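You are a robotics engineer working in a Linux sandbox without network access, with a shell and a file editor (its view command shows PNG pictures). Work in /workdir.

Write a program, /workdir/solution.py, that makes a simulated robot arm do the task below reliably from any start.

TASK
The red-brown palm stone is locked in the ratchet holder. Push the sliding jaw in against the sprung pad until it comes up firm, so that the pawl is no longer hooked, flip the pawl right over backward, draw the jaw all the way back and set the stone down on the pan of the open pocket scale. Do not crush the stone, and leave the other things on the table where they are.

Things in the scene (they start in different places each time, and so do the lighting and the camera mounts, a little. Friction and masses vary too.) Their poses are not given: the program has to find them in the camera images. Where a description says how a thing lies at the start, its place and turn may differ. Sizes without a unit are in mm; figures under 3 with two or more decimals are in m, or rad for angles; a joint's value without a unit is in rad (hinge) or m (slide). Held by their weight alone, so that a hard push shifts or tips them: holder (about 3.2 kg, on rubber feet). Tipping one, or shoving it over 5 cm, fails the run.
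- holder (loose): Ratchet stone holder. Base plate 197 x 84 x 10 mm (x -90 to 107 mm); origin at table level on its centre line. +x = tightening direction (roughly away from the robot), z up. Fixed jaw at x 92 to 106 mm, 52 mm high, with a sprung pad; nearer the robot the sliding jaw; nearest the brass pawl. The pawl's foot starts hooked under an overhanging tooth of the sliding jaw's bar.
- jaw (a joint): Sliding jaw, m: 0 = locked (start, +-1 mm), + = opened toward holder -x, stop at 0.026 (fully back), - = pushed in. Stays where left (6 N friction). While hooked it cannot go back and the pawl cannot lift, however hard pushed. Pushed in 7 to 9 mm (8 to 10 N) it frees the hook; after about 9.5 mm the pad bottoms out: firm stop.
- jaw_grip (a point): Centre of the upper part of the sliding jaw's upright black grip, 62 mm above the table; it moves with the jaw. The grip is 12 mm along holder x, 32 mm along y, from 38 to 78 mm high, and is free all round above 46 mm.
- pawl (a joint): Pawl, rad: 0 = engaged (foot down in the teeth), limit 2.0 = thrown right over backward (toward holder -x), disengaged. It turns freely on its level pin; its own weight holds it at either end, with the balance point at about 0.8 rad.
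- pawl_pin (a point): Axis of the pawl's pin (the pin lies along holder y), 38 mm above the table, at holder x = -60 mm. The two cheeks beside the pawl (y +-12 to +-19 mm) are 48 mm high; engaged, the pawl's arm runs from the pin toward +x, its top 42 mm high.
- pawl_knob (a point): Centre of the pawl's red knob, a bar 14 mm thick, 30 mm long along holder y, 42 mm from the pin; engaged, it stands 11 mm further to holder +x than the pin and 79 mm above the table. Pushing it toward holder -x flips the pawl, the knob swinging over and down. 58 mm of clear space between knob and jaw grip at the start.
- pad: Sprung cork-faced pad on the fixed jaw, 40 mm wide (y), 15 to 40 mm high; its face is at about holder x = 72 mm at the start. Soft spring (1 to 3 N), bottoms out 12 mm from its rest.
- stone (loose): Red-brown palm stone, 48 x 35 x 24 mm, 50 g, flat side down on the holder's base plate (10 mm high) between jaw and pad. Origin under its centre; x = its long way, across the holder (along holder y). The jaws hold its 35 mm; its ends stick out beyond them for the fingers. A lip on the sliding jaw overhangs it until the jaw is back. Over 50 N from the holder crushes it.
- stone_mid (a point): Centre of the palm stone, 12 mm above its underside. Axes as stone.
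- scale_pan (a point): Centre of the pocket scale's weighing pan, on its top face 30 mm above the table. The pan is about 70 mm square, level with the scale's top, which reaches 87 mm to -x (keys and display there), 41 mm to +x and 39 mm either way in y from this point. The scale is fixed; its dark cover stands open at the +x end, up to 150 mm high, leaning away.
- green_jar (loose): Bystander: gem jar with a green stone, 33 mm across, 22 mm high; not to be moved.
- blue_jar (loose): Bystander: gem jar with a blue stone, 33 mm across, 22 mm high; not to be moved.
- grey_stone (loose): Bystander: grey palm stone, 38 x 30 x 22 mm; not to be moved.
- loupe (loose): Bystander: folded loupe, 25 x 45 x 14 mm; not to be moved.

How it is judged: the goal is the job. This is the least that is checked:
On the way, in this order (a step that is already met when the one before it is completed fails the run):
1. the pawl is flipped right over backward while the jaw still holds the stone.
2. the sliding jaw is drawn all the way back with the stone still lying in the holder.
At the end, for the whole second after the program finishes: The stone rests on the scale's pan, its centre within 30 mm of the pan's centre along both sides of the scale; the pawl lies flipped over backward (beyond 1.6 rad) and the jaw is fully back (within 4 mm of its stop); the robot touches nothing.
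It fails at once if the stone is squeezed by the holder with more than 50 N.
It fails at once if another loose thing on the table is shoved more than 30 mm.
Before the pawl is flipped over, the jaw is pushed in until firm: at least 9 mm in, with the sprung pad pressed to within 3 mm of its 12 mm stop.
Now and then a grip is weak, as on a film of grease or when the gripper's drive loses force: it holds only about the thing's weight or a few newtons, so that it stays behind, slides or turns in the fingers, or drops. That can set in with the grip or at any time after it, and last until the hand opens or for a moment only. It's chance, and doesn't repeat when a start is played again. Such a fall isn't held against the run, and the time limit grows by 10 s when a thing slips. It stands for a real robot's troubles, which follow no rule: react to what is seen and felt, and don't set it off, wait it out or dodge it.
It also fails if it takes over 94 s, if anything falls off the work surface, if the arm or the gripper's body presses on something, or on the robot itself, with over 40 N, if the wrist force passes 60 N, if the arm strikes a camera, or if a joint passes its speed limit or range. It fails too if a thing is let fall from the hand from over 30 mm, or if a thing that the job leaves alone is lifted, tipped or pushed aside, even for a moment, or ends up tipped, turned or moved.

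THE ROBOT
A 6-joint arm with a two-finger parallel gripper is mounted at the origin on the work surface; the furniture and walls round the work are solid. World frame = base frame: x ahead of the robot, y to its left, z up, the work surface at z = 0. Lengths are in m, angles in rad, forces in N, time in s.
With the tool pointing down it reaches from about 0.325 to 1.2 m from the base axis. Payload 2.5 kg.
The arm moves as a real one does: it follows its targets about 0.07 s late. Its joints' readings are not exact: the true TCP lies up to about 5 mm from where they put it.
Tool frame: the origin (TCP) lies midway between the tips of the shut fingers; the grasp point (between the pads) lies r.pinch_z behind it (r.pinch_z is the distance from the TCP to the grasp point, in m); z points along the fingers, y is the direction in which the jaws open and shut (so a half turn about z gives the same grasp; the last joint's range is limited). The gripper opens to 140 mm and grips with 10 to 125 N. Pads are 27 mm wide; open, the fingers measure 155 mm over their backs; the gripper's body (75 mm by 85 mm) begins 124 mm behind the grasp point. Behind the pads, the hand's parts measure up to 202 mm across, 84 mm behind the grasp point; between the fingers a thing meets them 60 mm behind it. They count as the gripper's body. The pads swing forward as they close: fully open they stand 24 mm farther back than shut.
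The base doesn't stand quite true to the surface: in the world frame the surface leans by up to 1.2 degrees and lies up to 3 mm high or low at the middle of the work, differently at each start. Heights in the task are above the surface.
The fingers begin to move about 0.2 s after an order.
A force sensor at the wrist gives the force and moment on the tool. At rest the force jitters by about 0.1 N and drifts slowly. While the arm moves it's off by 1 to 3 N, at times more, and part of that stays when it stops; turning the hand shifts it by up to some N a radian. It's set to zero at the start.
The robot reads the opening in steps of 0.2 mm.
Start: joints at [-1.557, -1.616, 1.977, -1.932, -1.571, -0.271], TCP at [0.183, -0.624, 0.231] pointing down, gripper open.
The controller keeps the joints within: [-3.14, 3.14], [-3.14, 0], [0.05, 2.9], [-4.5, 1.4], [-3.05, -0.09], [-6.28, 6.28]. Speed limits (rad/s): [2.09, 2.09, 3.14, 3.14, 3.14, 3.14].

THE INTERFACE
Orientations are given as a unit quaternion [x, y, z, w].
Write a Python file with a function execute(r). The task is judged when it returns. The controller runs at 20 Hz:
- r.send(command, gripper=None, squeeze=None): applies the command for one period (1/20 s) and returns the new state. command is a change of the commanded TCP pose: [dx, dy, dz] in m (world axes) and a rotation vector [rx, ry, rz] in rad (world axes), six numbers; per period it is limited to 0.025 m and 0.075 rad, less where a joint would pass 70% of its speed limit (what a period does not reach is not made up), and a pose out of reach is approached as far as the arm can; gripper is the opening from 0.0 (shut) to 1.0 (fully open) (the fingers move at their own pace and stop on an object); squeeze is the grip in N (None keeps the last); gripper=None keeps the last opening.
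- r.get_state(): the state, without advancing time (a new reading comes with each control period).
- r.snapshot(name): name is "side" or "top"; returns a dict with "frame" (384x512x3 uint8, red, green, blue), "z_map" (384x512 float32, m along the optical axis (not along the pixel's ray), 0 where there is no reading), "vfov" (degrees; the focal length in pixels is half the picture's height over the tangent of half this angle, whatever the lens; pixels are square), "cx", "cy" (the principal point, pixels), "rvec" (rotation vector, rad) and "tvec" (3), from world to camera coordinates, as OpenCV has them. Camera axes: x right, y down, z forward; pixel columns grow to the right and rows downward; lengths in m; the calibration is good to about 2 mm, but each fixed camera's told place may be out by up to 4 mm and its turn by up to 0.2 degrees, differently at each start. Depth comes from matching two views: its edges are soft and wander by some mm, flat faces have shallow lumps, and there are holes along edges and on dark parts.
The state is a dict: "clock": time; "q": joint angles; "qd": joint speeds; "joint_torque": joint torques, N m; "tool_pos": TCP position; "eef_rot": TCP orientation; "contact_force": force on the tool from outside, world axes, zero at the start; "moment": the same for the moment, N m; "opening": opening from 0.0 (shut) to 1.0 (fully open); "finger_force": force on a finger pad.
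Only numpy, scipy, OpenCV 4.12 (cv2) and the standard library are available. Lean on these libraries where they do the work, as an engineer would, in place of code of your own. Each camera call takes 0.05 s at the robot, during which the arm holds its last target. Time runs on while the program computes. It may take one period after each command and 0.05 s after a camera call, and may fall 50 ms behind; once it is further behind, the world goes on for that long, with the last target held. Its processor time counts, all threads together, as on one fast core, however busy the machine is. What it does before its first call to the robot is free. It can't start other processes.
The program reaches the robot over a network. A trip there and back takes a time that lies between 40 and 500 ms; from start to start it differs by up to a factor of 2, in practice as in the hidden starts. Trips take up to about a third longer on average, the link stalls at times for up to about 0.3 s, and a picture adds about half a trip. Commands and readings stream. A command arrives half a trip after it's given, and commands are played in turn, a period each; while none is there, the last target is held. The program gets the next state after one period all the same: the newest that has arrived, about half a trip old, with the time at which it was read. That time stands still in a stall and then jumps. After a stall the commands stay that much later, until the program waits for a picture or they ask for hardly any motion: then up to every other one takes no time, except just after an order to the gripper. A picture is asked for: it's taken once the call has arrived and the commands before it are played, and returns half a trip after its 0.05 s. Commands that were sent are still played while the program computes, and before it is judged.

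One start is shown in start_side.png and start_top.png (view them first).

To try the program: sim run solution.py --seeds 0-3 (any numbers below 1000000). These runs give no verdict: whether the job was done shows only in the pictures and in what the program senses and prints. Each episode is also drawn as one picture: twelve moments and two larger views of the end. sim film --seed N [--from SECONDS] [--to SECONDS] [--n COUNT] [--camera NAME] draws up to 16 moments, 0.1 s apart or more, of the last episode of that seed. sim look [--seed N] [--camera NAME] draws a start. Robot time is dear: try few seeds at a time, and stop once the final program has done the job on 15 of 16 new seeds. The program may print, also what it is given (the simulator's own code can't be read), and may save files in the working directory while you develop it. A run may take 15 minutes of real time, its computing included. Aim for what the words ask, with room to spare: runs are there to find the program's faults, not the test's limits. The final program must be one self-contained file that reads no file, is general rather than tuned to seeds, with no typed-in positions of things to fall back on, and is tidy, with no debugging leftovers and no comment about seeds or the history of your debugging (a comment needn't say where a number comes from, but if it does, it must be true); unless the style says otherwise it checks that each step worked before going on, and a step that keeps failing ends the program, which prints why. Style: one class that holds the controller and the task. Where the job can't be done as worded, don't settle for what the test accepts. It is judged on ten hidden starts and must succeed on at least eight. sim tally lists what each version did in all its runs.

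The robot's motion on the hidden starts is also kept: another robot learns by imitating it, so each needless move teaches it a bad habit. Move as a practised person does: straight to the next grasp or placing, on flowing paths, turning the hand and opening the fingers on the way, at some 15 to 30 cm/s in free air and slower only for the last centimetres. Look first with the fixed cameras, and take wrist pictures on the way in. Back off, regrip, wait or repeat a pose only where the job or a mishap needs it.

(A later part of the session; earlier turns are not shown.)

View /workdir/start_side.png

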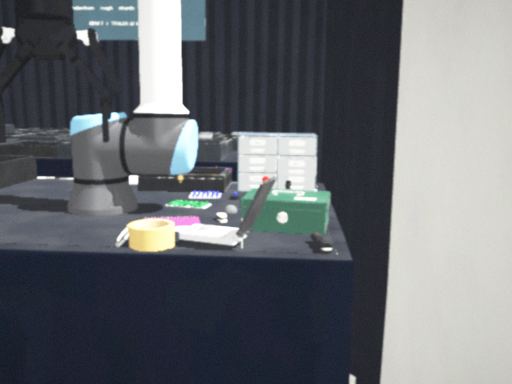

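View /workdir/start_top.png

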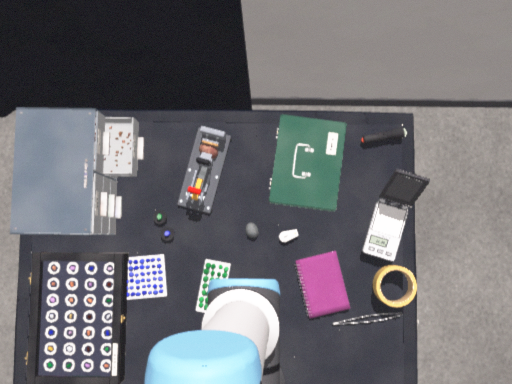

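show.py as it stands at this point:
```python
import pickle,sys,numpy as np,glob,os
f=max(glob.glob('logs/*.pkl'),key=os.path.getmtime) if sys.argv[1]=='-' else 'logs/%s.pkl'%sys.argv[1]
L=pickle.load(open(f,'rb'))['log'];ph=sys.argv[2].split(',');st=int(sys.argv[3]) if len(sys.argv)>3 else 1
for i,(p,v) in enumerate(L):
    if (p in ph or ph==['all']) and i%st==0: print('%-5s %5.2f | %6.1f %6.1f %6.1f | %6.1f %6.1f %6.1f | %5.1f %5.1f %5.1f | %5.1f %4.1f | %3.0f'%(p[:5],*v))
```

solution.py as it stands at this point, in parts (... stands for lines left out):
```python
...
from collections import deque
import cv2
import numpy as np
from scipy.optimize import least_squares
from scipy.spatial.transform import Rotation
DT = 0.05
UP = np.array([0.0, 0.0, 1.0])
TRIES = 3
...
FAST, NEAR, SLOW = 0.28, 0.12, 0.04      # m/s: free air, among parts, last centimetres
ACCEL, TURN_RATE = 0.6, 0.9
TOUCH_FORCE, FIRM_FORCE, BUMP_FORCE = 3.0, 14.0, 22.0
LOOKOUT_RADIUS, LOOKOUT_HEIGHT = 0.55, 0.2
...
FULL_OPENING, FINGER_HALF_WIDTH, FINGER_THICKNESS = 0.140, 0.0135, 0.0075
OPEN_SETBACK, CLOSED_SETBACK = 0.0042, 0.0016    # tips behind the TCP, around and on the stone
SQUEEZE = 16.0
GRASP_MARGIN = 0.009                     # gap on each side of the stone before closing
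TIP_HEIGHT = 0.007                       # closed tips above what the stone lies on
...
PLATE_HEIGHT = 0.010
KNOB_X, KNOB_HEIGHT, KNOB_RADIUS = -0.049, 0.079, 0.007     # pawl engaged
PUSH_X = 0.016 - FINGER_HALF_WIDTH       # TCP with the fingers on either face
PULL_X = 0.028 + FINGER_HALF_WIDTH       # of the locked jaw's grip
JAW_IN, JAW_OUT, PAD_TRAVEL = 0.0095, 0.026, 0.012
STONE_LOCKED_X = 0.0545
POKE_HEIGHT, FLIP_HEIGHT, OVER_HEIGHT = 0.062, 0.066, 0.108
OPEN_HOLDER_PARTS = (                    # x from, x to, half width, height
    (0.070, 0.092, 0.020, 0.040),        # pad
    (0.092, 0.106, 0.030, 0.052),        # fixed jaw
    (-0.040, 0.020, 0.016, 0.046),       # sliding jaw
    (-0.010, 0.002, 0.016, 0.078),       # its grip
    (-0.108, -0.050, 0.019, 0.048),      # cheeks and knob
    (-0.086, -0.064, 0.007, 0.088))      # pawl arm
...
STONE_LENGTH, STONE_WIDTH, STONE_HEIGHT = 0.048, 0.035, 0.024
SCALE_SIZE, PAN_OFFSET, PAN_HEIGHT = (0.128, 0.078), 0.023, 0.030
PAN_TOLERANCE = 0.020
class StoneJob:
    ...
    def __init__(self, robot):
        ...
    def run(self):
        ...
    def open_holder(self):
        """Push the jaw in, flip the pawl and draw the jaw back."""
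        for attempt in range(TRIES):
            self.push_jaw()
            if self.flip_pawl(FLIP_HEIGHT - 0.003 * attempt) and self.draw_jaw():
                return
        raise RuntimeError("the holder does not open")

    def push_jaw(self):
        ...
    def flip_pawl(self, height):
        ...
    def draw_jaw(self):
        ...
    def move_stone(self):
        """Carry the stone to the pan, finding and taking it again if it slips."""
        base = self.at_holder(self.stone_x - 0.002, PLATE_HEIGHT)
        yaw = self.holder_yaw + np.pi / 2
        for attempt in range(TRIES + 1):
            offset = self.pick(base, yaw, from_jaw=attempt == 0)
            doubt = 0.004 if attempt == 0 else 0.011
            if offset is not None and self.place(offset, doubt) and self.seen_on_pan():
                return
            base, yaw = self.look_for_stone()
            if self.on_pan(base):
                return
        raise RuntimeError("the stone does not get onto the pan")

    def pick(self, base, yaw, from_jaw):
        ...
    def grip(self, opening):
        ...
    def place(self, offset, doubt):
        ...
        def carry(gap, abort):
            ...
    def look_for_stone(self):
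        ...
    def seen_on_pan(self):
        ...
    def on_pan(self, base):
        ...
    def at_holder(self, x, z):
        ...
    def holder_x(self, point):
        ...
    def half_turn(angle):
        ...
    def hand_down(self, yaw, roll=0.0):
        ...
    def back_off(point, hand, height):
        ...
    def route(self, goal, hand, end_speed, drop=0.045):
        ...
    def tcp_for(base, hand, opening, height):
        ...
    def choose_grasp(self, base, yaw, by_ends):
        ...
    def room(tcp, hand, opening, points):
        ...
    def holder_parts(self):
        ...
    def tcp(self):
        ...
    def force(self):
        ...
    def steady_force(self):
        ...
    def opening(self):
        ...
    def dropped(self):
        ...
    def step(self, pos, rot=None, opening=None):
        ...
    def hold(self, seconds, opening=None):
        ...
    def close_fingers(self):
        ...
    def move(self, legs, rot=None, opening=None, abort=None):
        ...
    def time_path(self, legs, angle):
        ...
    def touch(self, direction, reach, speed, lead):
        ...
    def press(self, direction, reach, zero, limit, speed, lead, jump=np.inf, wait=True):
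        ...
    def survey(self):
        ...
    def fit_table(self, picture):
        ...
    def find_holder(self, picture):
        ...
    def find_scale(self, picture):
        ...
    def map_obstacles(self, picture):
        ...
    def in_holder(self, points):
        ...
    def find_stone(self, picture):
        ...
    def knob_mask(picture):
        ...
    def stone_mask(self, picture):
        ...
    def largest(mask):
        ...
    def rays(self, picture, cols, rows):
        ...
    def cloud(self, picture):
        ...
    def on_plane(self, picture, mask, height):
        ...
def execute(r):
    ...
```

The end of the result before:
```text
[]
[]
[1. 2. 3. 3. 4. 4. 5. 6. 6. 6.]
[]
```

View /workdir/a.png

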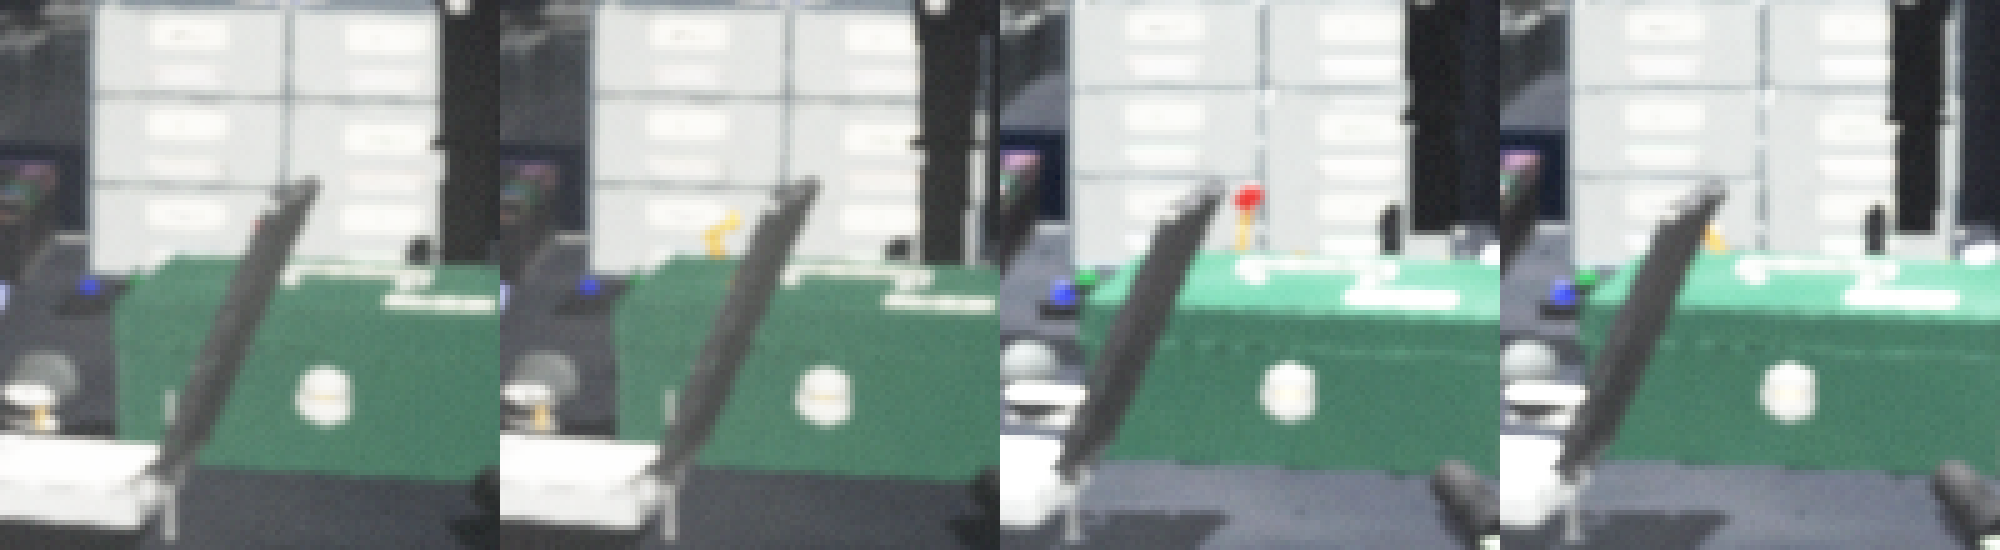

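```bash
cd /workdir; f(){ grep -v -e '^    \[.*\(flip\|draw\)' -e drawn, -e '^1 run'; }
sed 's/FLIP_HEIGHT - 0.003 \* attempt/FLIP_HEIGHT + 0.03 * (attempt == 0)/' solution.py | cat - tail_log.py > dev.py; sim run dev.py --seeds 12 | f
cat solution.py tail_log.py > dev.py; for s in 109 153 130; do sim run dev.py --seeds $s | f; done
mk(){ (cat solution.py; echo "FRAC=$1"; cat hook.py tail_log.py) > dev.py; }
mk 0.02; sim run dev.py --seeds 13 | f; mk 0.85; sim run dev.py --seeds 14 | f
```

```text
seed 12: ran (26.71 s)
  peaks (forces smoothed over 0.04 s; joint_speed as a share of its limit): {'wrist_N': 31.74, 'joint_speed': 0.33}
  printed:
    [0.0 push_jaw]
    jaw firm, 13.5 mm in
    the pawl is still engaged
    [9.3 push_jaw]
    jaw firm, 13.7 mm in
    jaw drawn back to 26.0 mm
    [17.7 pick]
    grasp leaning 0 deg, fingers 46.0 mm apart
    [19.6 place]
      touch True after 2.7
    stone seen at [-9.  5. -2.] mm from the pan's centre
    key 534_133 yaw -11 dx 0.9 seen-prior 7.1
seed 109: stopped at 24.56 s: the force at the wrist passed 60 N (24.56 s)
  peaks (forces smoothed over 0.04 s; joint_speed as a share of its limit): {'wrist_N': 61.78, 'joint_speed': 0.38}
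  printed:
    [0.0 push_jaw]
    jaw firm, 12.7 mm in
    jaw drawn back to 26.3 mm
    [13.5 pick]
      touch True after 14.2
    grasp leaning 14 deg, fingers 44.7 mm apart
    [20.6 place]
    key 476_192 yaw -6 dx 4.4 seen-prior 9.8
seed 153: ran (24.36 s)
  peaks (forces smoothed over 0.04 s; joint_speed as a share of its limit): {'wrist_N': 30.2, 'joint_speed': 0.46}
  printed:
    [0.0 push_jaw]
    jaw firm, 14.1 mm in
    jaw drawn back to 25.5 mm
    [11.9 pick]
      touch True after 10.2
    grasp leaning 11 deg, fingers 44.0 mm apart
    [16.8 place]
      touch True after 3.3
    stone seen at [-1. -2. -7.] mm from the pan's centre
    key 533_174 yaw 16 dx -1.9 seen-prior -2.6
seed 130: ran (21.82 s)
  peaks (forces smoothed over 0.04 s; joint_speed as a share of its limit): {'wrist_N': 36.27, 'joint_speed': 0.32}
  printed:
    [0.0 push_jaw]
    jaw firm, 13.5 mm in
    jaw drawn back to 26.2 mm
    [12.7 pick]
    grasp leaning 0 deg, fingers 46.0 mm apart
    [14.7 place]
      touch True after 2.4
    stone seen at [ 1. -1. -3.] mm from the pan's centre
    key 505_37 yaw -22 dx 1.7 seen-prior 7.4
seed 13: ran (42.13 s)
  peaks (forces smoothed over 0.04 s; joint_speed as a share of its limit): {'wrist_N': 34.03, 'joint_speed': 0.33}
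  printed:
    [0.0 push_jaw]
    jaw firm, 13.7 mm in
    jaw drawn back to 25.9 mm
    [12.9 pick]
      touch True after 8.4
    grasp leaning 7 deg, fingers 44.9 mm apart
    [18.0 place]
    the stone slipped out of the fingers
    [19.4 look_for_stone]
    stone seen at [191. 426. -27.] mm from the pan's centre
    [21.1 pick]
      touch True after 12.3
    grasp leaning 0 deg, fingers 24.7 mm apart
    [31.8 place]
      touch True after 8.0
    stone seen at [-8.  4.  3.] mm from the pan's centre
    key 536_173 yaw 9 dx -1.5 seen-prior -3.0
seed 14: ran (34.41 s)
  peaks (forces smoothed over 0.04 s; joint_speed as a share of its limit): {'wrist_N': 31.98, 'joint_speed': 0.36}
  printed:
    [0.0 push_jaw]
    jaw firm, 13.0 mm in
    jaw drawn back to 26.6 mm
    [12.1 pick]
    grasp leaning 0 deg, fingers 45.5 mm apart
    [13.9 place]
    the stone slipped out of the fingers
    [17.1 look_for_stone]
    stone seen at [24. 10.  3.] mm from the pan's centre
    [19.2 pick]
      touch True after 11.7
    grasp leaning 0 deg, fingers 45.7 mm apart
    [27.2 place]
      touch True after 6.9
    stone seen at [-4. -1. -6.] mm from the pan's centre
    key 468_133 yaw 4 dx 3.1 seen-prior -1.0
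```

```bash
cd /workdir; python3 show.py 476_192 pick 3 | tail -22; python3 show.py 476_192 place 2; ls -t pics | head -8; python3 show.py 505_37 all 1 | awk '{f=sqrt($12*$12+$13*$13+$14*$14); if(f>26)print}'
```

```text
pick  17.42 |   57.6    1.2   17.3 |   57.6    0.9   18.7 |   0.6  -0.7   0.5 |  66.0  0.2 |   4
pick  17.56 |   57.6    1.3   17.0 |   57.6    1.0   18.2 |   0.4  -0.5   0.6 |  66.0  0.2 |   2
pick  17.68 |   57.6    1.4   16.5 |   57.6    1.1   17.8 |   0.6  -0.5   0.6 |  66.0  0.2 |   3
pick  17.86 |   57.6    1.5   16.0 |   57.6    1.2   17.3 |   0.6  -0.6   0.4 |  66.0  0.2 |   4
pick  18.02 |   57.6    1.6   15.5 |   57.6    1.3   16.8 |   0.3  -0.6   0.5 |  66.0  0.2 |   4
pick  18.16 |   57.6    1.7   15.1 |   57.6    1.4   16.4 |   0.4  -0.8   0.7 |  66.0  0.2 |   3
pick  18.30 |   57.6    1.9   14.6 |   57.6    1.6   15.9 |   0.6  -0.5   0.8 |  66.0  0.3 |   4
pick  18.46 |   57.6    2.0   14.1 |   57.6    1.7   15.4 |   0.6  -0.5   0.6 |  66.0  0.3 |   3
pick  18.59 |   57.6    2.1   13.7 |   57.6    1.8   15.0 |   0.4  -0.5   0.7 |  66.0  0.3 |   2
pick  18.76 |   57.6    2.2   13.2 |   57.6    1.9   14.5 |   0.6  -0.5   0.7 |  66.0  0.3 |   4
pick  18.91 |   57.6    2.3   12.7 |   57.6    2.0   14.0 |   0.4  -0.5   0.5 |  66.0  0.2 |   3
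pick  19.08 |   57.6    2.4   12.2 |   57.6    2.1   13.5 |   0.7  -0.8   0.8 |  66.0  0.2 |   4
pick  19.20 |   57.6    2.5   11.8 |   57.6    2.3   13.1 |   0.7  -0.6   0.6 |  66.0  0.2 |   3
pick  19.37 |   57.6    2.7   11.3 |   57.6    2.4   12.6 |   0.6  -0.6   0.7 |  66.0  0.3 |   4
pick  19.50 |   57.6    2.8   10.8 |   57.6    2.5   12.2 |   0.7  -0.6   0.7 |  66.0  0.3 |   3
pick  19.68 |   57.6    2.6   11.0 |   57.7    2.6   11.7 |  -3.8  -3.3  10.1 |  66.0  5.0 |   9
pick  19.83 |   57.6    1.1   13.8 |   57.8    2.6   11.5 | -11.3  -6.7  24.5 |  66.0 12.2 |   9
pick  19.98 |   57.6    1.1   13.8 |   57.9    2.6   11.3 | -17.1  -9.5  36.0 |  66.0 18.0 |   0
pick  20.11 |   57.6    1.1   13.8 |   57.6    2.1   12.2 |   0.6  -0.3  -0.5 |  66.0  0.1 |   0
pick  20.28 |   57.6    1.1   13.8 |   57.6    1.1   13.8 |   0.3  -0.8   0.1 |  66.0  0.0 |   0
pick  20.29 |   57.6    1.1   13.8 |   57.6    1.1   13.8 |   0.5  -0.7   0.1 |  66.0  0.0 |   0
pick  20.58 |   57.6    1.1   13.8 |   57.8    1.1   13.9 |   0.7  -1.3   2.1 |  44.7 16.0 |   0
place 20.68 |   57.6    0.9   14.5 |   57.8    1.1   13.9 |   0.7  -1.3   2.2 |  44.7 16.0 |  16
place 20.75 |   57.6   -0.5   20.2 |   57.8    1.1   13.9 |   0.6  -1.4   2.1 |  44.7 16.0 |  73
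place 20.82 |   57.6   -3.3   31.6 |   57.8    1.1   13.9 |   0.9  -1.4   2.1 |  44.7 16.0 | 132
place 20.97 |   57.6   -7.4   48.1 |   57.8    1.1   13.9 |   0.6  -1.3   2.0 |  44.7 16.0 | 178
place 21.07 |   57.6  -11.8   65.4 |   57.5    0.9   14.4 |   0.3  -0.7  -1.4 |  44.7 15.9 | 178
place 21.18 |   57.5  -17.6   82.9 |   57.2   -0.4   19.5 |   1.5  -1.0  -1.3 |  44.7 15.9 | 190
place 21.23 |   57.1  -27.9   98.5 |   57.2   -1.6   24.1 |   0.9  -1.1  -1.6 |  44.7 15.9 | 180
place 21.30 |   56.5  -41.6  109.0 |   57.2   -4.0   33.8 |   0.9  -1.7  -0.5 |  44.7 15.9 | 174
place 21.46 |   55.6  -59.5  115.0 |   57.5  -10.6   60.6 |   0.3  -1.0  -0.5 |  44.7 15.9 | 197
place 21.51 |   54.3  -82.9  116.2 |   57.5  -12.9   69.3 |   0.2  -0.2  -0.8 |  44.7 15.9 | 250
place 21.66 |   52.8 -110.4  116.2 |   57.4  -24.9   94.6 |   0.5  -0.4  -0.8 |  44.7 15.9 | 277
place 21.77 |   51.3 -138.1  116.2 |   56.8  -38.9  107.4 |   0.1   0.1   0.6 |  44.7 15.9 | 277
place 21.88 |   49.8 -165.8  116.2 |   55.8  -59.4  114.8 |   0.8   0.3   0.2 |  44.7 15.9 | 277
place 21.94 |   48.2 -193.4  116.2 |   55.2  -72.3  116.2 |   1.4  -0.1  -0.1 |  44.7 15.9 | 277
place 22.04 |   46.7 -221.1  116.2 |   53.6  -98.3  116.3 |   2.5   0.3  -0.9 |  44.7 15.9 | 277
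place 22.15 |   45.2 -248.8  116.2 |   51.9 -128.3  116.2 |   0.9  -0.6  -0.8 |  44.7 15.9 | 277
place 22.27 |   43.7 -276.5  116.2 |   50.1 -160.6  116.2 |   0.7  -0.9  -2.1 |  44.7 15.9 | 277
place 22.38 |   42.1 -304.2  116.2 |   48.5 -190.6  116.2 |   1.1  -1.0  -0.9 |  44.7 15.9 | 277
place 22.48 |   40.6 -331.9  116.2 |   46.8 -220.6  116.2 |   1.1  -1.3  -0.9 |  44.7 15.9 | 277
place 22.57 |   39.1 -359.6  116.2 |   45.4 -246.0  116.2 |   1.2  -0.9  -1.2 |  44.7 15.9 | 277
place 22.64 |   37.6 -387.2  116.2 |   44.4 -264.4  116.2 |   0.3  -1.3   0.1 |  44.7 15.9 | 277
place 22.74 |   36.1 -414.9  116.2 |   43.0 -290.0  116.1 |   1.7  -0.7  -0.9 |  44.7 15.9 | 277
place 22.87 |   34.5 -442.6  116.2 |   41.1 -324.4  116.2 |   0.5  -1.1  -0.6 |  44.7 15.9 | 277
place 22.94 |   33.0 -470.2  116.2 |   40.2 -342.8  116.3 |   0.4   0.0   0.9 |  44.7 15.9 | 276
place 23.08 |   31.6 -495.7  116.2 |   38.1 -377.4  116.2 |   0.8   0.4  -1.3 |  44.7 15.9 | 243
place 23.18 |   30.6 -515.3  113.7 |   36.8 -402.8  116.2 |   1.1  -0.2  -0.5 |  44.7 15.9 | 183
place 23.27 |   30.0 -527.9  107.7 |   35.5 -427.2  116.2 |   0.2   0.3  -3.3 |  44.7 15.9 | 127
place 23.38 |   29.8 -534.2   98.9 |   33.7 -458.2  116.2 |   1.2   0.2  -0.8 |  44.7 15.9 | 108
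place 23.45 |   29.9 -535.3   86.6 |   32.7 -476.3  116.2 |   0.3  -1.9   0.3 |  44.7 15.9 | 133
place 23.52 |   30.2 -532.7   74.7 |   31.7 -495.0  116.1 |   0.7  -0.8   0.3 |  44.7 15.9 | 119
place 23.67 |   30.6 -529.8   63.1 |   30.4 -521.1  111.7 |  -0.1  -1.1  -1.0 |  44.7 15.9 | 119
place 23.77 |   30.8 -527.5   52.5 |   30.0 -531.6  103.8 |   0.6  -1.6   0.4 |  44.7 15.9 |  99
place 23.88 |   30.9 -527.0   46.4 |   29.9 -535.4   93.3 |   0.1  -1.1   1.3 |  44.7 15.9 |  52
place 23.97 |   30.9 -527.0   42.4 |   30.0 -534.4   81.7 |   1.1  -0.7  -0.5 |  44.7 15.9 |  40
place 24.03 |   30.9 -527.0   38.5 |   30.2 -532.6   73.8 |   0.7  -0.5  -0.8 |  44.7 15.9 |  38
place 24.13 |   30.9 -527.0   37.6 |   30.6 -529.7   62.3 |   0.8  -1.2  -0.7 |  44.7 15.9 |   4
place 24.25 |   30.9 -527.0   37.2 |   30.7 -527.2   50.9 |   0.4  -1.4  -1.2 |  44.7 15.9 |   3
place 24.38 |   30.9 -527.0   36.9 |   30.8 -526.9   43.9 |   0.3  -0.5  -0.8 |  44.7 15.9 |   4
film_29_14.png
film_28_13.png
film_27_130.png
film_26_153.png
film_25_109.png
film_24_12.png
film_23_12.png
film_22_11.png
flip_  7.05 |   13.4    0.0   62.7 |   18.1    0.2   61.8 | -20.1   1.5  19.9 |   0.0 10.1 |  74
flip_  7.12 |    8.3    0.0   63.2 |   18.4    0.2   61.7 | -23.3   1.0  23.1 |   0.0 11.7 | 103
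flip_  7.20 |    2.4    0.0   63.8 |   18.6    0.2   61.7 | -25.6   0.9  25.3 |   0.0 12.9 | 119
flip_  7.25 |   -3.5    0.0   64.5 |   18.6    0.2   61.7 | -26.1   0.9  26.3 |   0.0 13.3 | 119
flip_  7.28 |   -9.4    0.0   65.1 |   18.6    0.2   61.7 | -24.2   1.0  24.1 |   0.0 12.2 | 119
```

```bash
cd /workdir; cat > v10.py <<'E'
import pickle,cv2,glob,numpy as np,solution as S
np.set_printoptions(precision=1,suppress=True,linewidth=200)
for f in sorted(glob.glob('logs/*.pkl')):
    d=pickle.load(open(f,'rb'));j=S.StoneJob.__new__(S.StoneJob);j.__dict__.update(d['attrs']);p=d['pics'][0][1]
    j.surface=j.seen_surface;C=j.cloud(p);H=C[...,2]
    dark=(p['frame'].max(2)<130)&(abs(H)<.012)
    loc=lambda c,r:np.median(H[dark&(np.linalg.norm(C[...,:2]-c[:2],axis=2)<r)])*1000
    pan=np.nanmedian(H[np.linalg.norm(C[...,:2]-j.pan[:2],axis=2)<.025])*1000
    print(f,np.degrees(j.level.as_rotvec()[:2]).round(2).tolist(),'holder %.1f scale %.1f pan %.1f'%(loc(j.holder,.12),loc(j.pan,.12),pan),j.pan*1000)
    if '476_192' in f:
        im=cv2.applyColorMap(np.clip((np.nan_to_num(H,nan=-1)+.02)/.06*255,0,255).astype('u1'),cv2.COLORMAP_TURBO)
        cv2.imwrite('a.png',cv2.resize(np.hstack([im,p['frame'][...,::-1]]),None,fx=1.8,fy=1.8))
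E
python3 v10.py; sim film --seed 109 --from 19.5 --to 24.56 --n 6 --camera side
```

View /workdir/a.png

View /workdir/pics/film_25_109.png

```text
logs/468_133.pkl [-0.27, -0.4] holder -0.8 scale -0.9 pan 34.6 [ 436.9 -346.3   30. ]
logs/476_192.pkl [-1.16, -0.13] holder -0.5 scale 1.2 pan 30.8 [ 447.8 -336.2   30. ]
logs/485_78.pkl [0.02, 0.88] holder -0.3 scale 1.5 pan 31.5 [ 431.8 -317.4   30. ]
logs/485_84.pkl [0.56, 0.73] holder -0.3 scale -0.4 pan 29.0 [ 440.5 -333.    30. ]
logs/499_146.pkl [0.67, 0.1] holder -0.6 scale -0.1 pan 33.6 [ 441.6 -361.2   30. ]
logs/502_200.pkl [1.12, -0.77] holder 0.3 scale 1.6 pan 30.3 [ 404.7 -339.6   30. ]
logs/505_37.pkl [0.76, -0.04] holder 0.6 scale 0.9 pan 34.3 [ 412.  -313.6   30. ]
logs/506_175.pkl [0.1, 0.63] holder 0.0 scale 1.4 pan 35.4 [ 386.3 -305.6   30. ]
logs/507_111.pkl [0.88, -0.01] holder -0.0 scale 0.8 pan 32.4 [ 426.5 -334.4   30. ]
logs/516_139.pkl [0.92, -0.25] holder -0.4 scale 0.8 pan 33.9 [ 423.  -344.6   30. ]
logs/516_90.pkl [0.31, -0.92] holder -0.5 scale 1.5 pan 33.5 [ 408.4 -331.    30. ]
logs/517_158.pkl [-0.15, 0.8] holder -0.1 scale -0.5 pan 32.6 [ 439.1 -325.5   30. ]
logs/525_49.pkl [-0.01, 0.53] holder -0.5 scale -0.1 pan 30.6 [ 389.5 -333.8   30. ]
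logs/527_37.pkl [-0.25, -0.06] holder 1.1 scale 0.3 pan 32.6 [ 402.8 -331.7   30. ]
logs/533_174.pkl [0.32, 0.13] holder -0.6 scale 0.8 pan 33.1 [ 451.4 -336.4   30. ]
logs/534_133.pkl [-0.36, -0.77] holder -0.1 scale -0.1 pan 33.8 [ 381.6 -325.3   30. ]
logs/536_173.pkl [0.54, 0.66] holder -0.0 scale 1.7 pan 32.9 [ 403.9 -312.9   30. ]
logs/542_128.pkl [-0.2, 0.64] holder -0.8 scale 1.6 pan 31.2 [ 421.  -343.7   30. ]
picture: /workdir/pics/part_1_109.png
```

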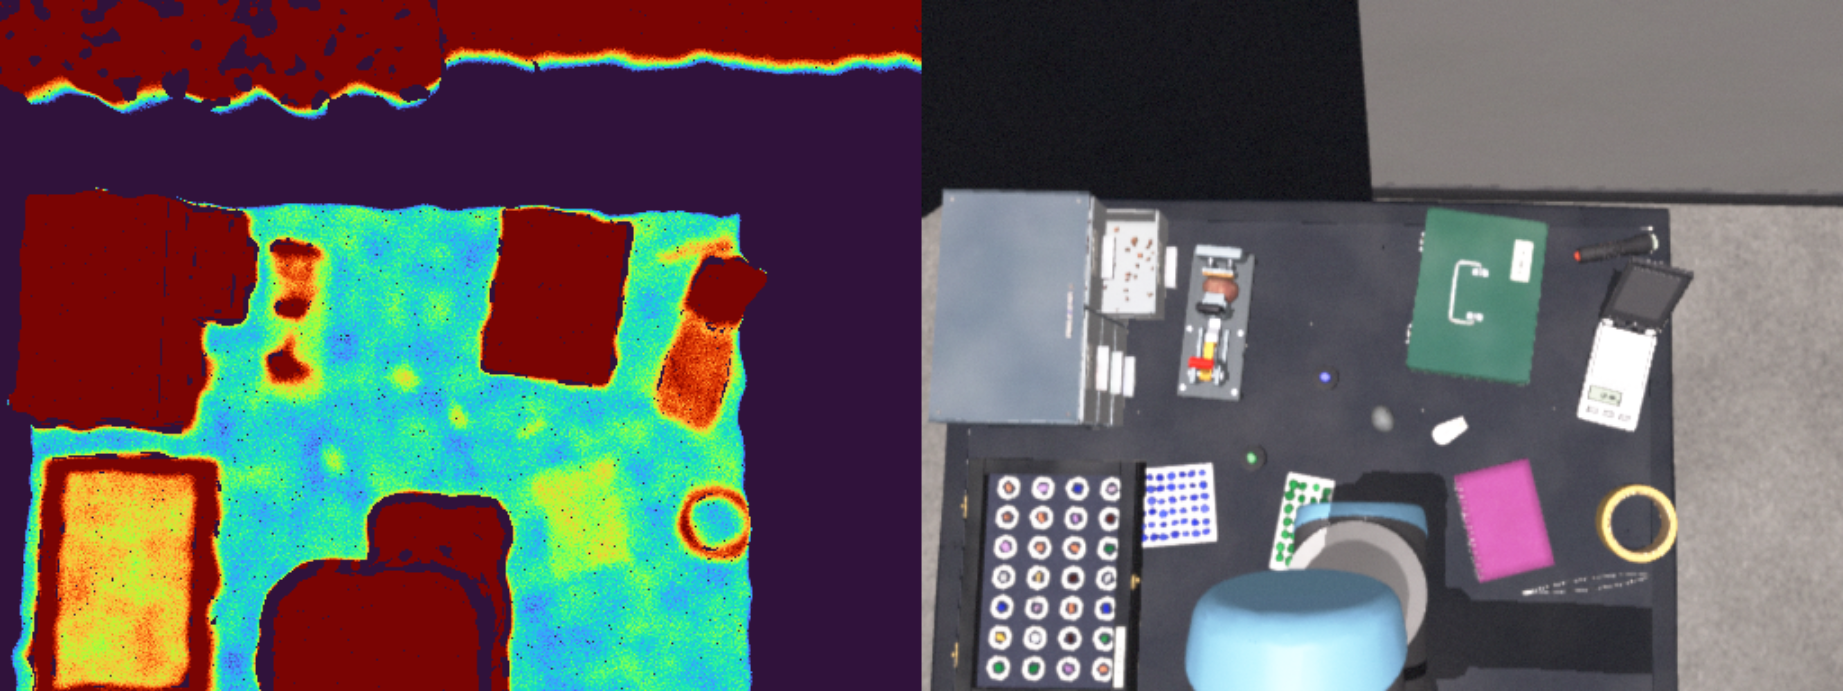

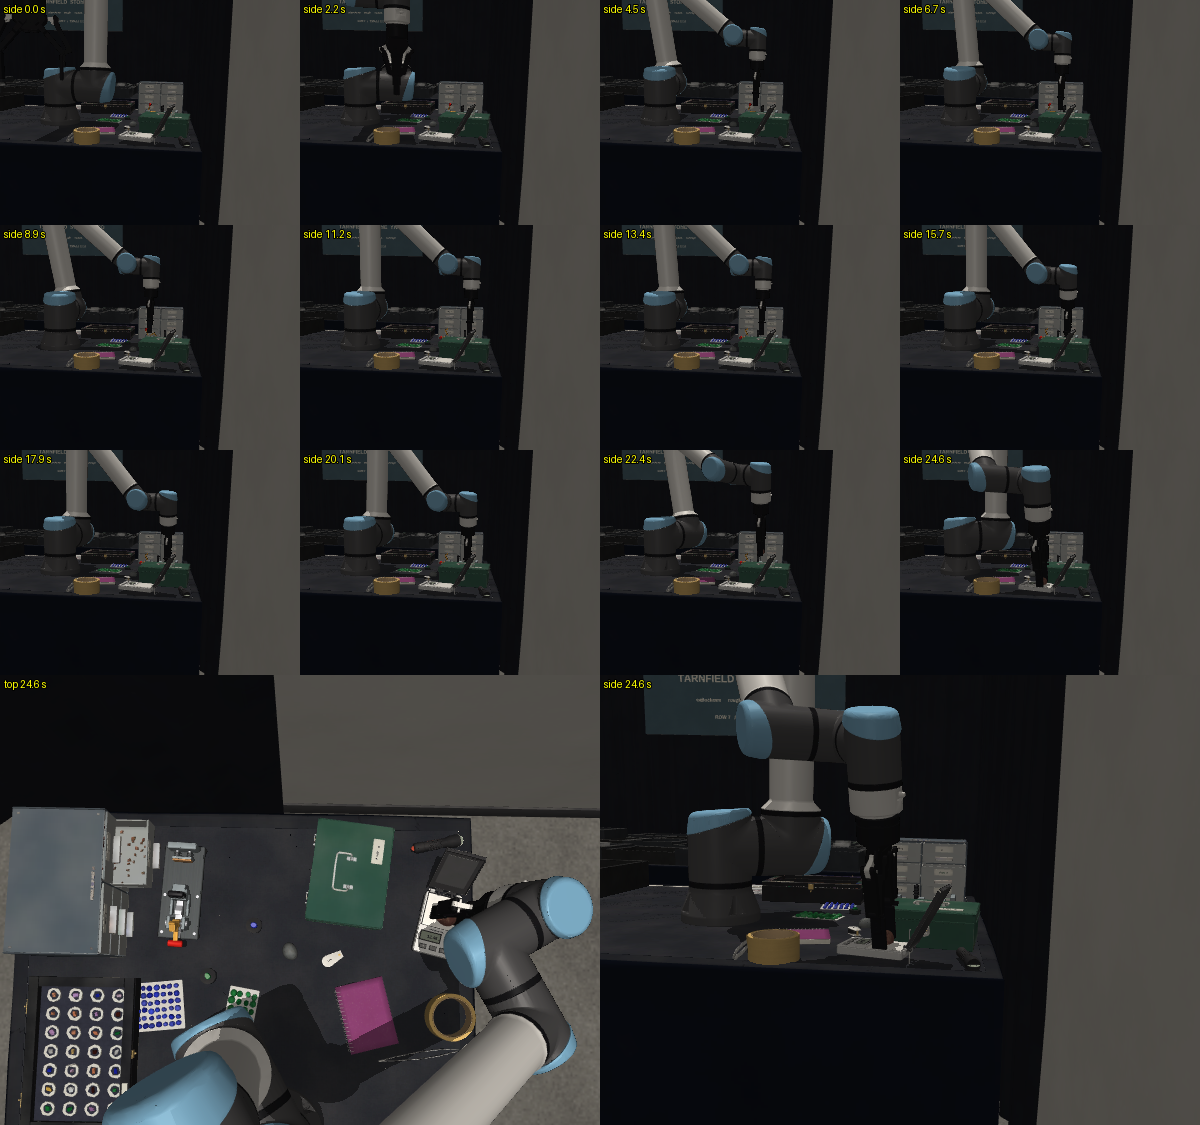

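```bash
cd /workdir; sed 's/doubt = 0.004 if/doubt = 0.012 if/' solution.py | cat - tail_log.py > dev.py; sim run dev.py --seeds 109; python3 show.py 476_192 pick 3 | head -32; python3 show.py 476_192 place 1 | tail -48 | head -30
```

```text
seed 109: ran (29.68 s)
  peaks (forces smoothed over 0.04 s; joint_speed as a share of its limit): {'wrist_N': 39.33, 'joint_speed': 0.38}
  printed:
    [0.0 push_jaw]
    jaw firm, 12.7 mm in
    [7.7 flip_pawl]
    [10.3 draw_jaw]
    jaw drawn back to 26.3 mm
    [13.5 pick]
      touch True after 14.2
    grasp leaning 14 deg, fingers 44.7 mm apart
    [20.6 place]
      touch True after 5.2
    stone seen at [ 1.  0. -3.] mm from the pan's centre
    key 476_192 yaw -6 dx 4.4 seen-prior 9.8
seed 109 drawn, picture: /workdir/pics/film_30_109.png
1 run
pick  13.53 |   17.5   -0.2   59.3 |   19.5   -0.1   60.4 |  14.0  -2.8   0.5 |   0.0  6.7 |  15
pick  13.64 |   28.2   -2.9   60.5 |   19.2   -0.0   60.4 |  13.1  -2.2   1.3 |   0.0  6.3 | 103
pick  13.83 |   42.1   -6.5   62.2 |   18.9   -0.1   60.4 |  11.2  -1.6   2.4 |   0.0  5.4 |  98
pick  13.91 |   54.6   -8.6   59.0 |   19.7   -0.4   60.1 |  -0.5   0.9  -0.2 |  -0.0  0.0 |  72
pick  14.12 |   57.6   -5.8   45.4 |   35.6   -4.5   61.4 |   0.9   0.2   0.5 |  32.8  0.0 | 115
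pick  14.28 |   57.6   -3.6   36.5 |   50.0   -8.3   61.4 |   0.2  -3.7  -0.2 |  65.9  0.0 |  34
pick  14.43 |   57.6   -2.5   32.1 |   57.4   -7.8   52.6 |  -0.2  -1.7  -0.9 |  66.0  0.0 |  30
pick  14.58 |   57.6   -1.4   27.8 |   57.5   -4.7   40.4 |   0.1  -0.1  -1.0 |  66.0  0.0 |  30
pick  14.72 |   57.6   -0.8   25.4 |   57.4   -3.3   35.0 |   0.1  -0.6  -0.4 |  66.0  0.0 |   4
pick  14.87 |   57.6   -0.7   24.8 |   57.5   -2.2   30.7 |   0.2  -0.7   0.2 |  66.0  0.0 |   4
pick  15.01 |   57.6   -0.6   24.2 |   57.5   -1.2   26.7 |   0.6  -0.7   0.2 |  66.0  0.0 |   4
pick  15.18 |   57.6   -0.5   24.0 |   57.5   -0.8   25.2 |   0.6  -0.9  -0.2 |  66.0  0.0 |   4
pick  15.31 |   57.6   -0.4   23.6 |   57.6   -0.7   24.9 |   0.6  -0.9   0.2 |  66.0  0.0 |   2
pick  15.47 |   57.6   -0.3   23.0 |   57.5   -0.6   24.2 |   0.6  -0.9  -0.0 |  66.0  0.0 |   4
pick  15.62 |   57.6   -0.1   22.5 |   57.6   -0.4   23.8 |   0.5  -0.7   0.2 |  66.0  0.0 |   3
pick  15.77 |   57.6   -0.0   22.1 |   57.6   -0.4   23.4 |   0.7  -0.9   0.1 |  66.0  0.0 |   2
pick  15.92 |   57.6    0.1   21.6 |   57.6   -0.2   23.0 |   0.7  -0.6   0.7 |  66.0  0.2 |   3
pick  16.05 |   57.6    0.2   21.2 |   57.6   -0.1   22.5 |   0.4  -0.4   0.9 |  66.0  0.3 |   4
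pick  16.18 |   57.6    0.3   20.8 |   57.6   -0.0   22.2 |   0.5  -0.5   0.7 |  66.0  0.3 |   3
pick  16.34 |   57.6    0.4   20.4 |   57.6    0.1   21.7 |   0.6  -0.4   0.6 |  66.0  0.3 |   3
pick  16.49 |   57.6    0.5   20.0 |   57.6    0.2   21.3 |   0.3  -0.5   0.4 |  66.0  0.2 |   3
pick  16.68 |   57.6    0.6   19.5 |   57.6    0.3   20.9 |   0.7  -0.5   0.5 |  66.0  0.2 |   2
pick  16.83 |   57.6    0.7   19.1 |   57.6    0.4   20.4 |   0.6  -0.5   0.5 |  66.0  0.2 |   3
pick  16.98 |   57.6    0.8   18.7 |   57.6    0.5   20.0 |   0.5  -0.7   0.4 |  66.0  0.2 |   3
pick  17.12 |   57.6    0.9   18.2 |   57.6    0.7   19.5 |   0.5  -0.7   0.7 |  66.0  0.2 |   4
pick  17.26 |   57.6    1.0   17.8 |   57.6    0.8   19.1 |   0.6  -0.6   0.7 |  66.0  0.3 |   2
pick  17.42 |   57.6    1.2   17.3 |   57.6    0.9   18.7 |   0.6  -0.7   0.5 |  66.0  0.2 |   4
pick  17.56 |   57.6    1.3   17.0 |   57.6    1.0   18.2 |   0.4  -0.5   0.6 |  66.0  0.2 |   2
pick  17.68 |   57.6    1.4   16.5 |   57.6    1.1   17.8 |   0.6  -0.5   0.6 |  66.0  0.2 |   3
pick  17.86 |   57.6    1.5   16.0 |   57.6    1.2   17.3 |   0.6  -0.6   0.4 |  66.0  0.2 |   4
pick  18.02 |   57.6    1.6   15.5 |   57.6    1.3   16.8 |   0.3  -0.6   0.5 |  66.0  0.2 |   4
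pick  18.16 |   57.6    1.7   15.1 |   57.6    1.4   16.4 |   0.4  -0.8   0.7 |  66.0  0.2 |   3
place 25.32 |   30.9 -527.0   42.7 |   30.9 -527.0   43.5 |   0.5  -0.6  -0.6 |  44.7 15.9 |   4
place 25.37 |   30.9 -527.0   42.5 |   30.8 -527.0   43.5 |   0.4  -0.7  -0.4 |  44.7 15.9 |   4
place 25.42 |   30.9 -527.0   42.4 |   30.9 -527.0   43.4 |   0.4  -0.6  -0.2 |  44.7 15.9 |   2
place 25.48 |   30.9 -527.0   42.3 |   30.9 -527.0   43.3 |   0.5  -0.8  -0.5 |  44.7 15.9 |   1
place 25.52 |   30.9 -527.0   42.2 |   30.9 -527.0   43.2 |   0.4  -0.6  -0.1 |  44.7 15.9 |   2
place 25.57 |   30.9 -527.0   42.1 |   30.9 -527.0   43.1 |   0.5  -0.6  -0.3 |  44.7 15.9 |   2
place 25.62 |   30.9 -527.0   42.0 |   30.9 -527.0   42.9 |   0.4  -0.5  -0.3 |  44.7 15.9 |   3
place 25.68 |   30.9 -527.0   41.8 |   30.9 -527.0   42.8 |   0.6  -0.7   0.0 |  44.7 15.9 |   3
place 25.73 |   30.9 -527.0   41.7 |   30.9 -527.0   42.6 |   0.4  -0.7  -0.4 |  44.7 15.9 |   3
place 25.77 |   30.9 -527.0   41.5 |   30.9 -527.0   42.4 |   0.5  -0.4  -0.5 |  44.7 15.9 |   4
place 25.82 |   30.9 -527.0   41.3 |   30.8 -527.0   42.4 |   0.5  -0.3  -0.3 |  44.7 15.9 |   3
place 25.88 |   30.9 -527.0   41.3 |   30.9 -527.0   42.3 |   0.4  -0.5  -0.4 |  44.7 15.9 |   2
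place 25.93 |   30.9 -527.0   41.2 |   30.9 -527.0   42.3 |   0.5  -0.6  -0.3 |  44.7 15.9 |   1
place 25.98 |   30.9 -527.0   41.2 |   30.9 -527.0   42.2 |   0.3  -0.5  -0.3 |  44.7 15.9 |   1
place 26.02 |   30.9 -527.0   41.1 |   30.9 -527.0   42.0 |   0.4  -0.3  -0.5 |  44.7 15.9 |   2
place 26.07 |   30.9 -527.0   40.9 |   30.9 -527.0   41.8 |   0.3  -0.6  -0.3 |  44.7 15.9 |   4
place 26.12 |   30.9 -527.0   40.7 |   30.9 -527.0   41.6 |   0.4  -0.7  -0.2 |  44.7 15.9 |   4
place 26.17 |   30.9 -527.0   40.5 |   30.9 -527.0   41.4 |   0.3  -0.7  -0.3 |  44.7 15.9 |   4
place 26.22 |   30.9 -527.0   40.4 |   30.9 -527.0   41.3 |   0.7  -0.7  -0.4 |  44.7 15.9 |   4
place 26.27 |   30.9 -527.0   40.2 |   30.8 -527.0   41.2 |   0.5  -0.6  -0.3 |  44.7 15.9 |   3
place 26.32 |   30.9 -527.0   40.1 |   30.9 -527.0   41.2 |   0.7  -0.5  -0.2 |  44.7 15.9 |   2
place 26.38 |   30.9 -527.0   40.1 |   30.9 -527.0   41.1 |   0.7  -0.7  -0.4 |  44.7 15.9 |   1
place 26.40 |   30.9 -527.0   40.0 |   30.9 -527.0   41.0 |   0.5  -0.7  -0.2 |  44.7 15.9 |   1
place 26.45 |   30.9 -527.0   39.9 |   30.9 -527.0   40.9 |   0.5  -0.8  -0.2 |  44.7 15.9 |   1
place 26.52 |   30.9 -527.0   39.8 |   30.9 -527.0   40.7 |   0.1  -0.8   1.0 |  44.7 16.6 |   3
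place 26.57 |   30.9 -527.0   39.6 |   30.9 -527.0   40.7 |  -0.6  -0.5   2.8 |  44.7 17.8 |   3
place 26.62 |   30.9 -527.0   39.6 |   30.9 -527.1   40.6 |  -1.8   0.4   6.1 |  44.7 20.0 |   1
place 26.62 |   30.9 -527.0   40.6 |   30.9 -527.1   40.6 |  -1.8   0.4   6.1 |  44.7 20.0 |  20
place 26.65 |   30.9 -527.0   40.6 |   30.9 -527.1   40.5 |  -2.7   1.2   8.3 |  44.7 21.5 |   0
place 26.70 |   30.9 -527.0   40.6 |   30.9 -527.2   40.4 |  -4.1   1.9  12.5 |  44.7 24.3 |   0
```

```bash
cd /workdir; sim film --seed 109 --from 0 --to 24 --n 2 --camera top; sim film --seed 109 --from 6 --to 22 --n 9 --camera top; ls -t pics | head -3; python3 show.py 476_192 push_jaw,draw_jaw 3 | awk '$2>4.5'; python3 show.py 476_192 pick 1 | tail -14
```

```text
picture: /workdir/pics/part_2_109.png
picture: /workdir/pics/part_3_109.png
part_3_109.png
part_2_109.png
film_30_109.png
push_  4.54 |   -3.9   -0.0   62.0 |  -13.0    0.1   78.0 |   0.4  -0.5  -0.8 |   0.0  0.0 |  16
push_  4.72 |   -1.5    0.0   62.0 |  -11.8   -0.1   63.1 |  -0.2  -0.7  -1.2 |   0.0  0.0 |  16
push_  4.84 |    0.9   -0.0   62.0 |   -6.9   -0.0   61.9 |   1.0  -0.8  -0.1 |   0.0  0.0 |  16
push_  4.92 |    1.8   -0.0   62.0 |   -5.2   -0.0   62.0 |   0.4  -0.4   0.2 |   0.0  0.0 |   5
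push_  5.16 |    3.4   -0.0   62.0 |   -1.4    0.0   62.0 |   0.3  -0.3   0.5 |   0.0  0.0 |  16
push_  5.28 |    5.8    0.0   62.0 |    0.4    0.0   62.0 |   0.8  -0.8  -0.1 |   0.0  0.0 |  16
push_  5.47 |    8.2   -0.0   62.0 |    2.0    0.0   62.0 |   0.0  -0.6  -0.1 |   0.0  0.0 |  16
push_  5.61 |   10.3   -0.0   62.0 |    4.1    0.0   62.0 |   0.4  -0.7   0.2 |   0.0  0.0 |  16
push_  5.73 |   12.7   -0.0   62.0 |    6.1    0.0   62.0 |  -2.6  -0.6   1.0 |   0.0  1.8 |  16
push_  5.86 |   13.1    0.0   62.0 |    7.7    0.1   61.9 |  -7.0  -1.0   6.8 |  -0.0  3.7 |   0
push_  6.07 |   15.2   -0.0   62.0 |    9.8    0.1   61.9 |  -7.5  -0.4   7.3 |   0.0  3.9 |  14
push_  6.18 |   15.9    0.0   62.0 |   11.0    0.1   61.9 |  -7.8   0.1   7.6 |   0.0  4.1 |   5
push_  6.36 |   16.7   -0.0   62.0 |   12.8    0.2   61.9 |  -8.8   0.3   8.5 |   0.0  4.3 |   5
push_  6.48 |   17.4   -0.0   62.0 |   14.3    0.2   61.9 |  -8.9   1.2   8.5 |   0.0  4.5 |   5
push_  6.66 |   17.9   -0.0   62.0 |   15.4    0.2   61.9 |  -9.0   1.0   9.0 |   0.0  4.6 |   0
push_  6.82 |   18.4   -0.0   62.0 |   16.2    0.2   61.9 |  -9.0   1.4   8.9 |   0.0  4.6 |   5
push_  6.97 |   19.1    0.0   62.0 |   16.9    0.2   61.9 |  -9.1   1.6   9.3 |   0.0  4.7 |   5
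push_  7.11 |   19.8   -0.0   62.0 |   17.4    0.2   61.9 |  -9.4   1.5   9.4 |   0.0  4.8 |   3
push_  7.26 |   20.3   -0.0   62.0 |   18.1    0.3   61.9 |  -9.7   1.6   9.7 |   0.0  4.8 |   5
push_  7.40 |   21.0   -0.0   62.0 |   18.8    0.3   61.9 | -10.6   1.8  10.6 |   0.0  5.4 |   5
push_  7.55 |   21.6    0.0   62.0 |   19.2    0.3   61.8 | -13.5   1.7  13.6 |   0.0  6.9 |   2
push_  7.71 |   21.9    0.0   62.0 |   19.6    0.3   61.8 | -17.2   1.4  17.2 |   0.0  8.7 |   3
draw_ 10.79 |   64.6   -0.0   64.0 |   64.3   -0.1   64.0 |   0.1  -0.9  -0.5 |  -0.0  0.0 |   0
draw_ 11.13 |   58.6    0.0   63.4 |   64.6    0.0   64.0 |   0.5  -0.7   0.3 |  -0.0  0.0 |  40
draw_ 11.28 |   52.6   -0.0   62.8 |   64.6    0.0   64.0 |   0.5  -0.6   0.0 |  -0.0  0.0 |  40
draw_ 11.38 |   46.6    0.0   62.2 |   62.8    0.0   63.9 |   0.8  -0.5  -0.3 |  -0.0  0.0 |  40
draw_ 11.58 |   40.7   -0.0   61.6 |   55.8   -0.0   63.3 |   4.2  -1.8   1.2 |   0.0  1.9 |  40
draw_ 11.71 |   34.7   -0.0   61.0 |   51.3   -0.1   63.2 |   4.9  -3.5   4.2 |   0.0  2.3 |  40
draw_ 11.88 |   28.7    0.0   60.4 |   45.6   -0.1   62.8 |   6.3  -3.4   5.3 |   0.0  3.0 |  40
draw_ 12.01 |   22.8   -0.0   59.8 |   40.5   -0.1   62.4 |   7.1  -3.5   5.7 |   0.0  3.2 |  40
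draw_ 12.17 |   21.2    0.0   59.6 |   34.2   -0.1   61.8 |   6.7  -3.3   6.1 |   0.0  3.2 |   4
draw_ 12.32 |   20.6   -0.0   59.6 |   27.9   -0.1   61.1 |   6.6  -3.0   6.5 |   0.0  3.2 |   4
draw_ 12.47 |   20.0   -0.0   59.5 |   23.1   -0.0   60.6 |   5.8  -2.7   5.6 |   0.0  3.1 |   4
draw_ 12.56 |   19.4    0.0   59.5 |   22.6   -0.1   60.6 |   6.5  -3.0   6.1 |   0.0  3.1 |   4
draw_ 12.77 |   18.8    0.0   59.4 |   21.8   -0.1   60.5 |   6.6  -3.0   6.2 |   0.0  3.1 |   4
draw_ 12.93 |   18.5    0.0   59.4 |   21.2   -0.1   60.4 |   6.6  -3.1   5.9 |   0.0  3.1 |   3
draw_ 13.07 |   17.9    0.0   59.3 |   20.6   -0.1   60.4 |   6.3  -3.1   5.9 |   0.0  3.1 |   4
draw_ 13.23 |   17.3   -0.0   59.3 |   20.0   -0.1   60.3 |   6.6  -2.8   5.7 |   0.0  3.1 |   4
draw_ 13.37 |   16.9   -0.0   59.2 |   19.7   -0.1   60.3 |   9.0  -2.8   4.1 |   0.0  4.4 |   3
pick  19.98 |   57.6    1.1   13.8 |   57.9    2.6   11.3 | -17.1  -9.5  36.0 |  66.0 18.0 |   0
pick  20.02 |   57.6    1.1   13.8 |   57.9    2.5   11.4 | -14.4  -7.4  29.7 |  66.0 15.0 |   0
pick  20.06 |   57.6    1.1   13.8 |   57.8    2.4   11.6 |  -7.7  -2.6  14.6 |  66.0  7.7 |   0
pick  20.11 |   57.6    1.1   13.8 |   57.6    2.1   12.2 |   0.6  -0.3  -0.5 |  66.0  0.1 |   0
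pick  20.16 |   57.6    1.1   13.8 |   57.6    1.5   13.1 |   0.6  -1.0   0.1 |  66.0  0.0 |   0
pick  20.23 |   57.6    1.1   13.8 |   57.6    1.2   13.8 |   0.3  -0.8   0.3 |  66.0  0.0 |   0
pick  20.28 |   57.6    1.1   13.8 |   57.6    1.1   13.8 |   0.3  -0.8   0.1 |  66.0  0.0 |   0
pick  20.29 |   57.6    1.1   13.8 |   57.6    1.1   13.8 |   0.5  -0.7   0.1 |  66.0  0.0 |   0
pick  20.29 |   57.6    1.1   13.8 |   57.6    1.1   13.8 |   0.5  -0.7   0.1 |  66.0  0.0 |   0
pick  20.29 |   57.6    1.1   13.8 |   57.6    1.1   13.8 |   0.5  -0.7   0.1 |  66.0  0.0 |   0
pick  20.45 |   57.6    1.1   13.8 |   58.1   -0.0   13.8 |   5.3 -16.4  -3.9 |  46.2  6.6 |   0
pick  20.50 |   57.6    1.1   13.8 |   57.9    0.8   13.9 |   0.2  -0.9   1.4 |  44.7 15.9 |   0
pick  20.58 |   57.6    1.1   13.8 |   57.8    1.1   13.9 |   0.7  -1.3   2.1 |  44.7 16.0 |   0
pick  20.63 |   57.6    1.1   13.8 |   57.8    1.1   13.9 |   0.4  -1.4   2.1 |  44.7 16.0 |   0
```

View /workdir/pics/part_2_109.png

View /workdir/pics/part_3_109.png

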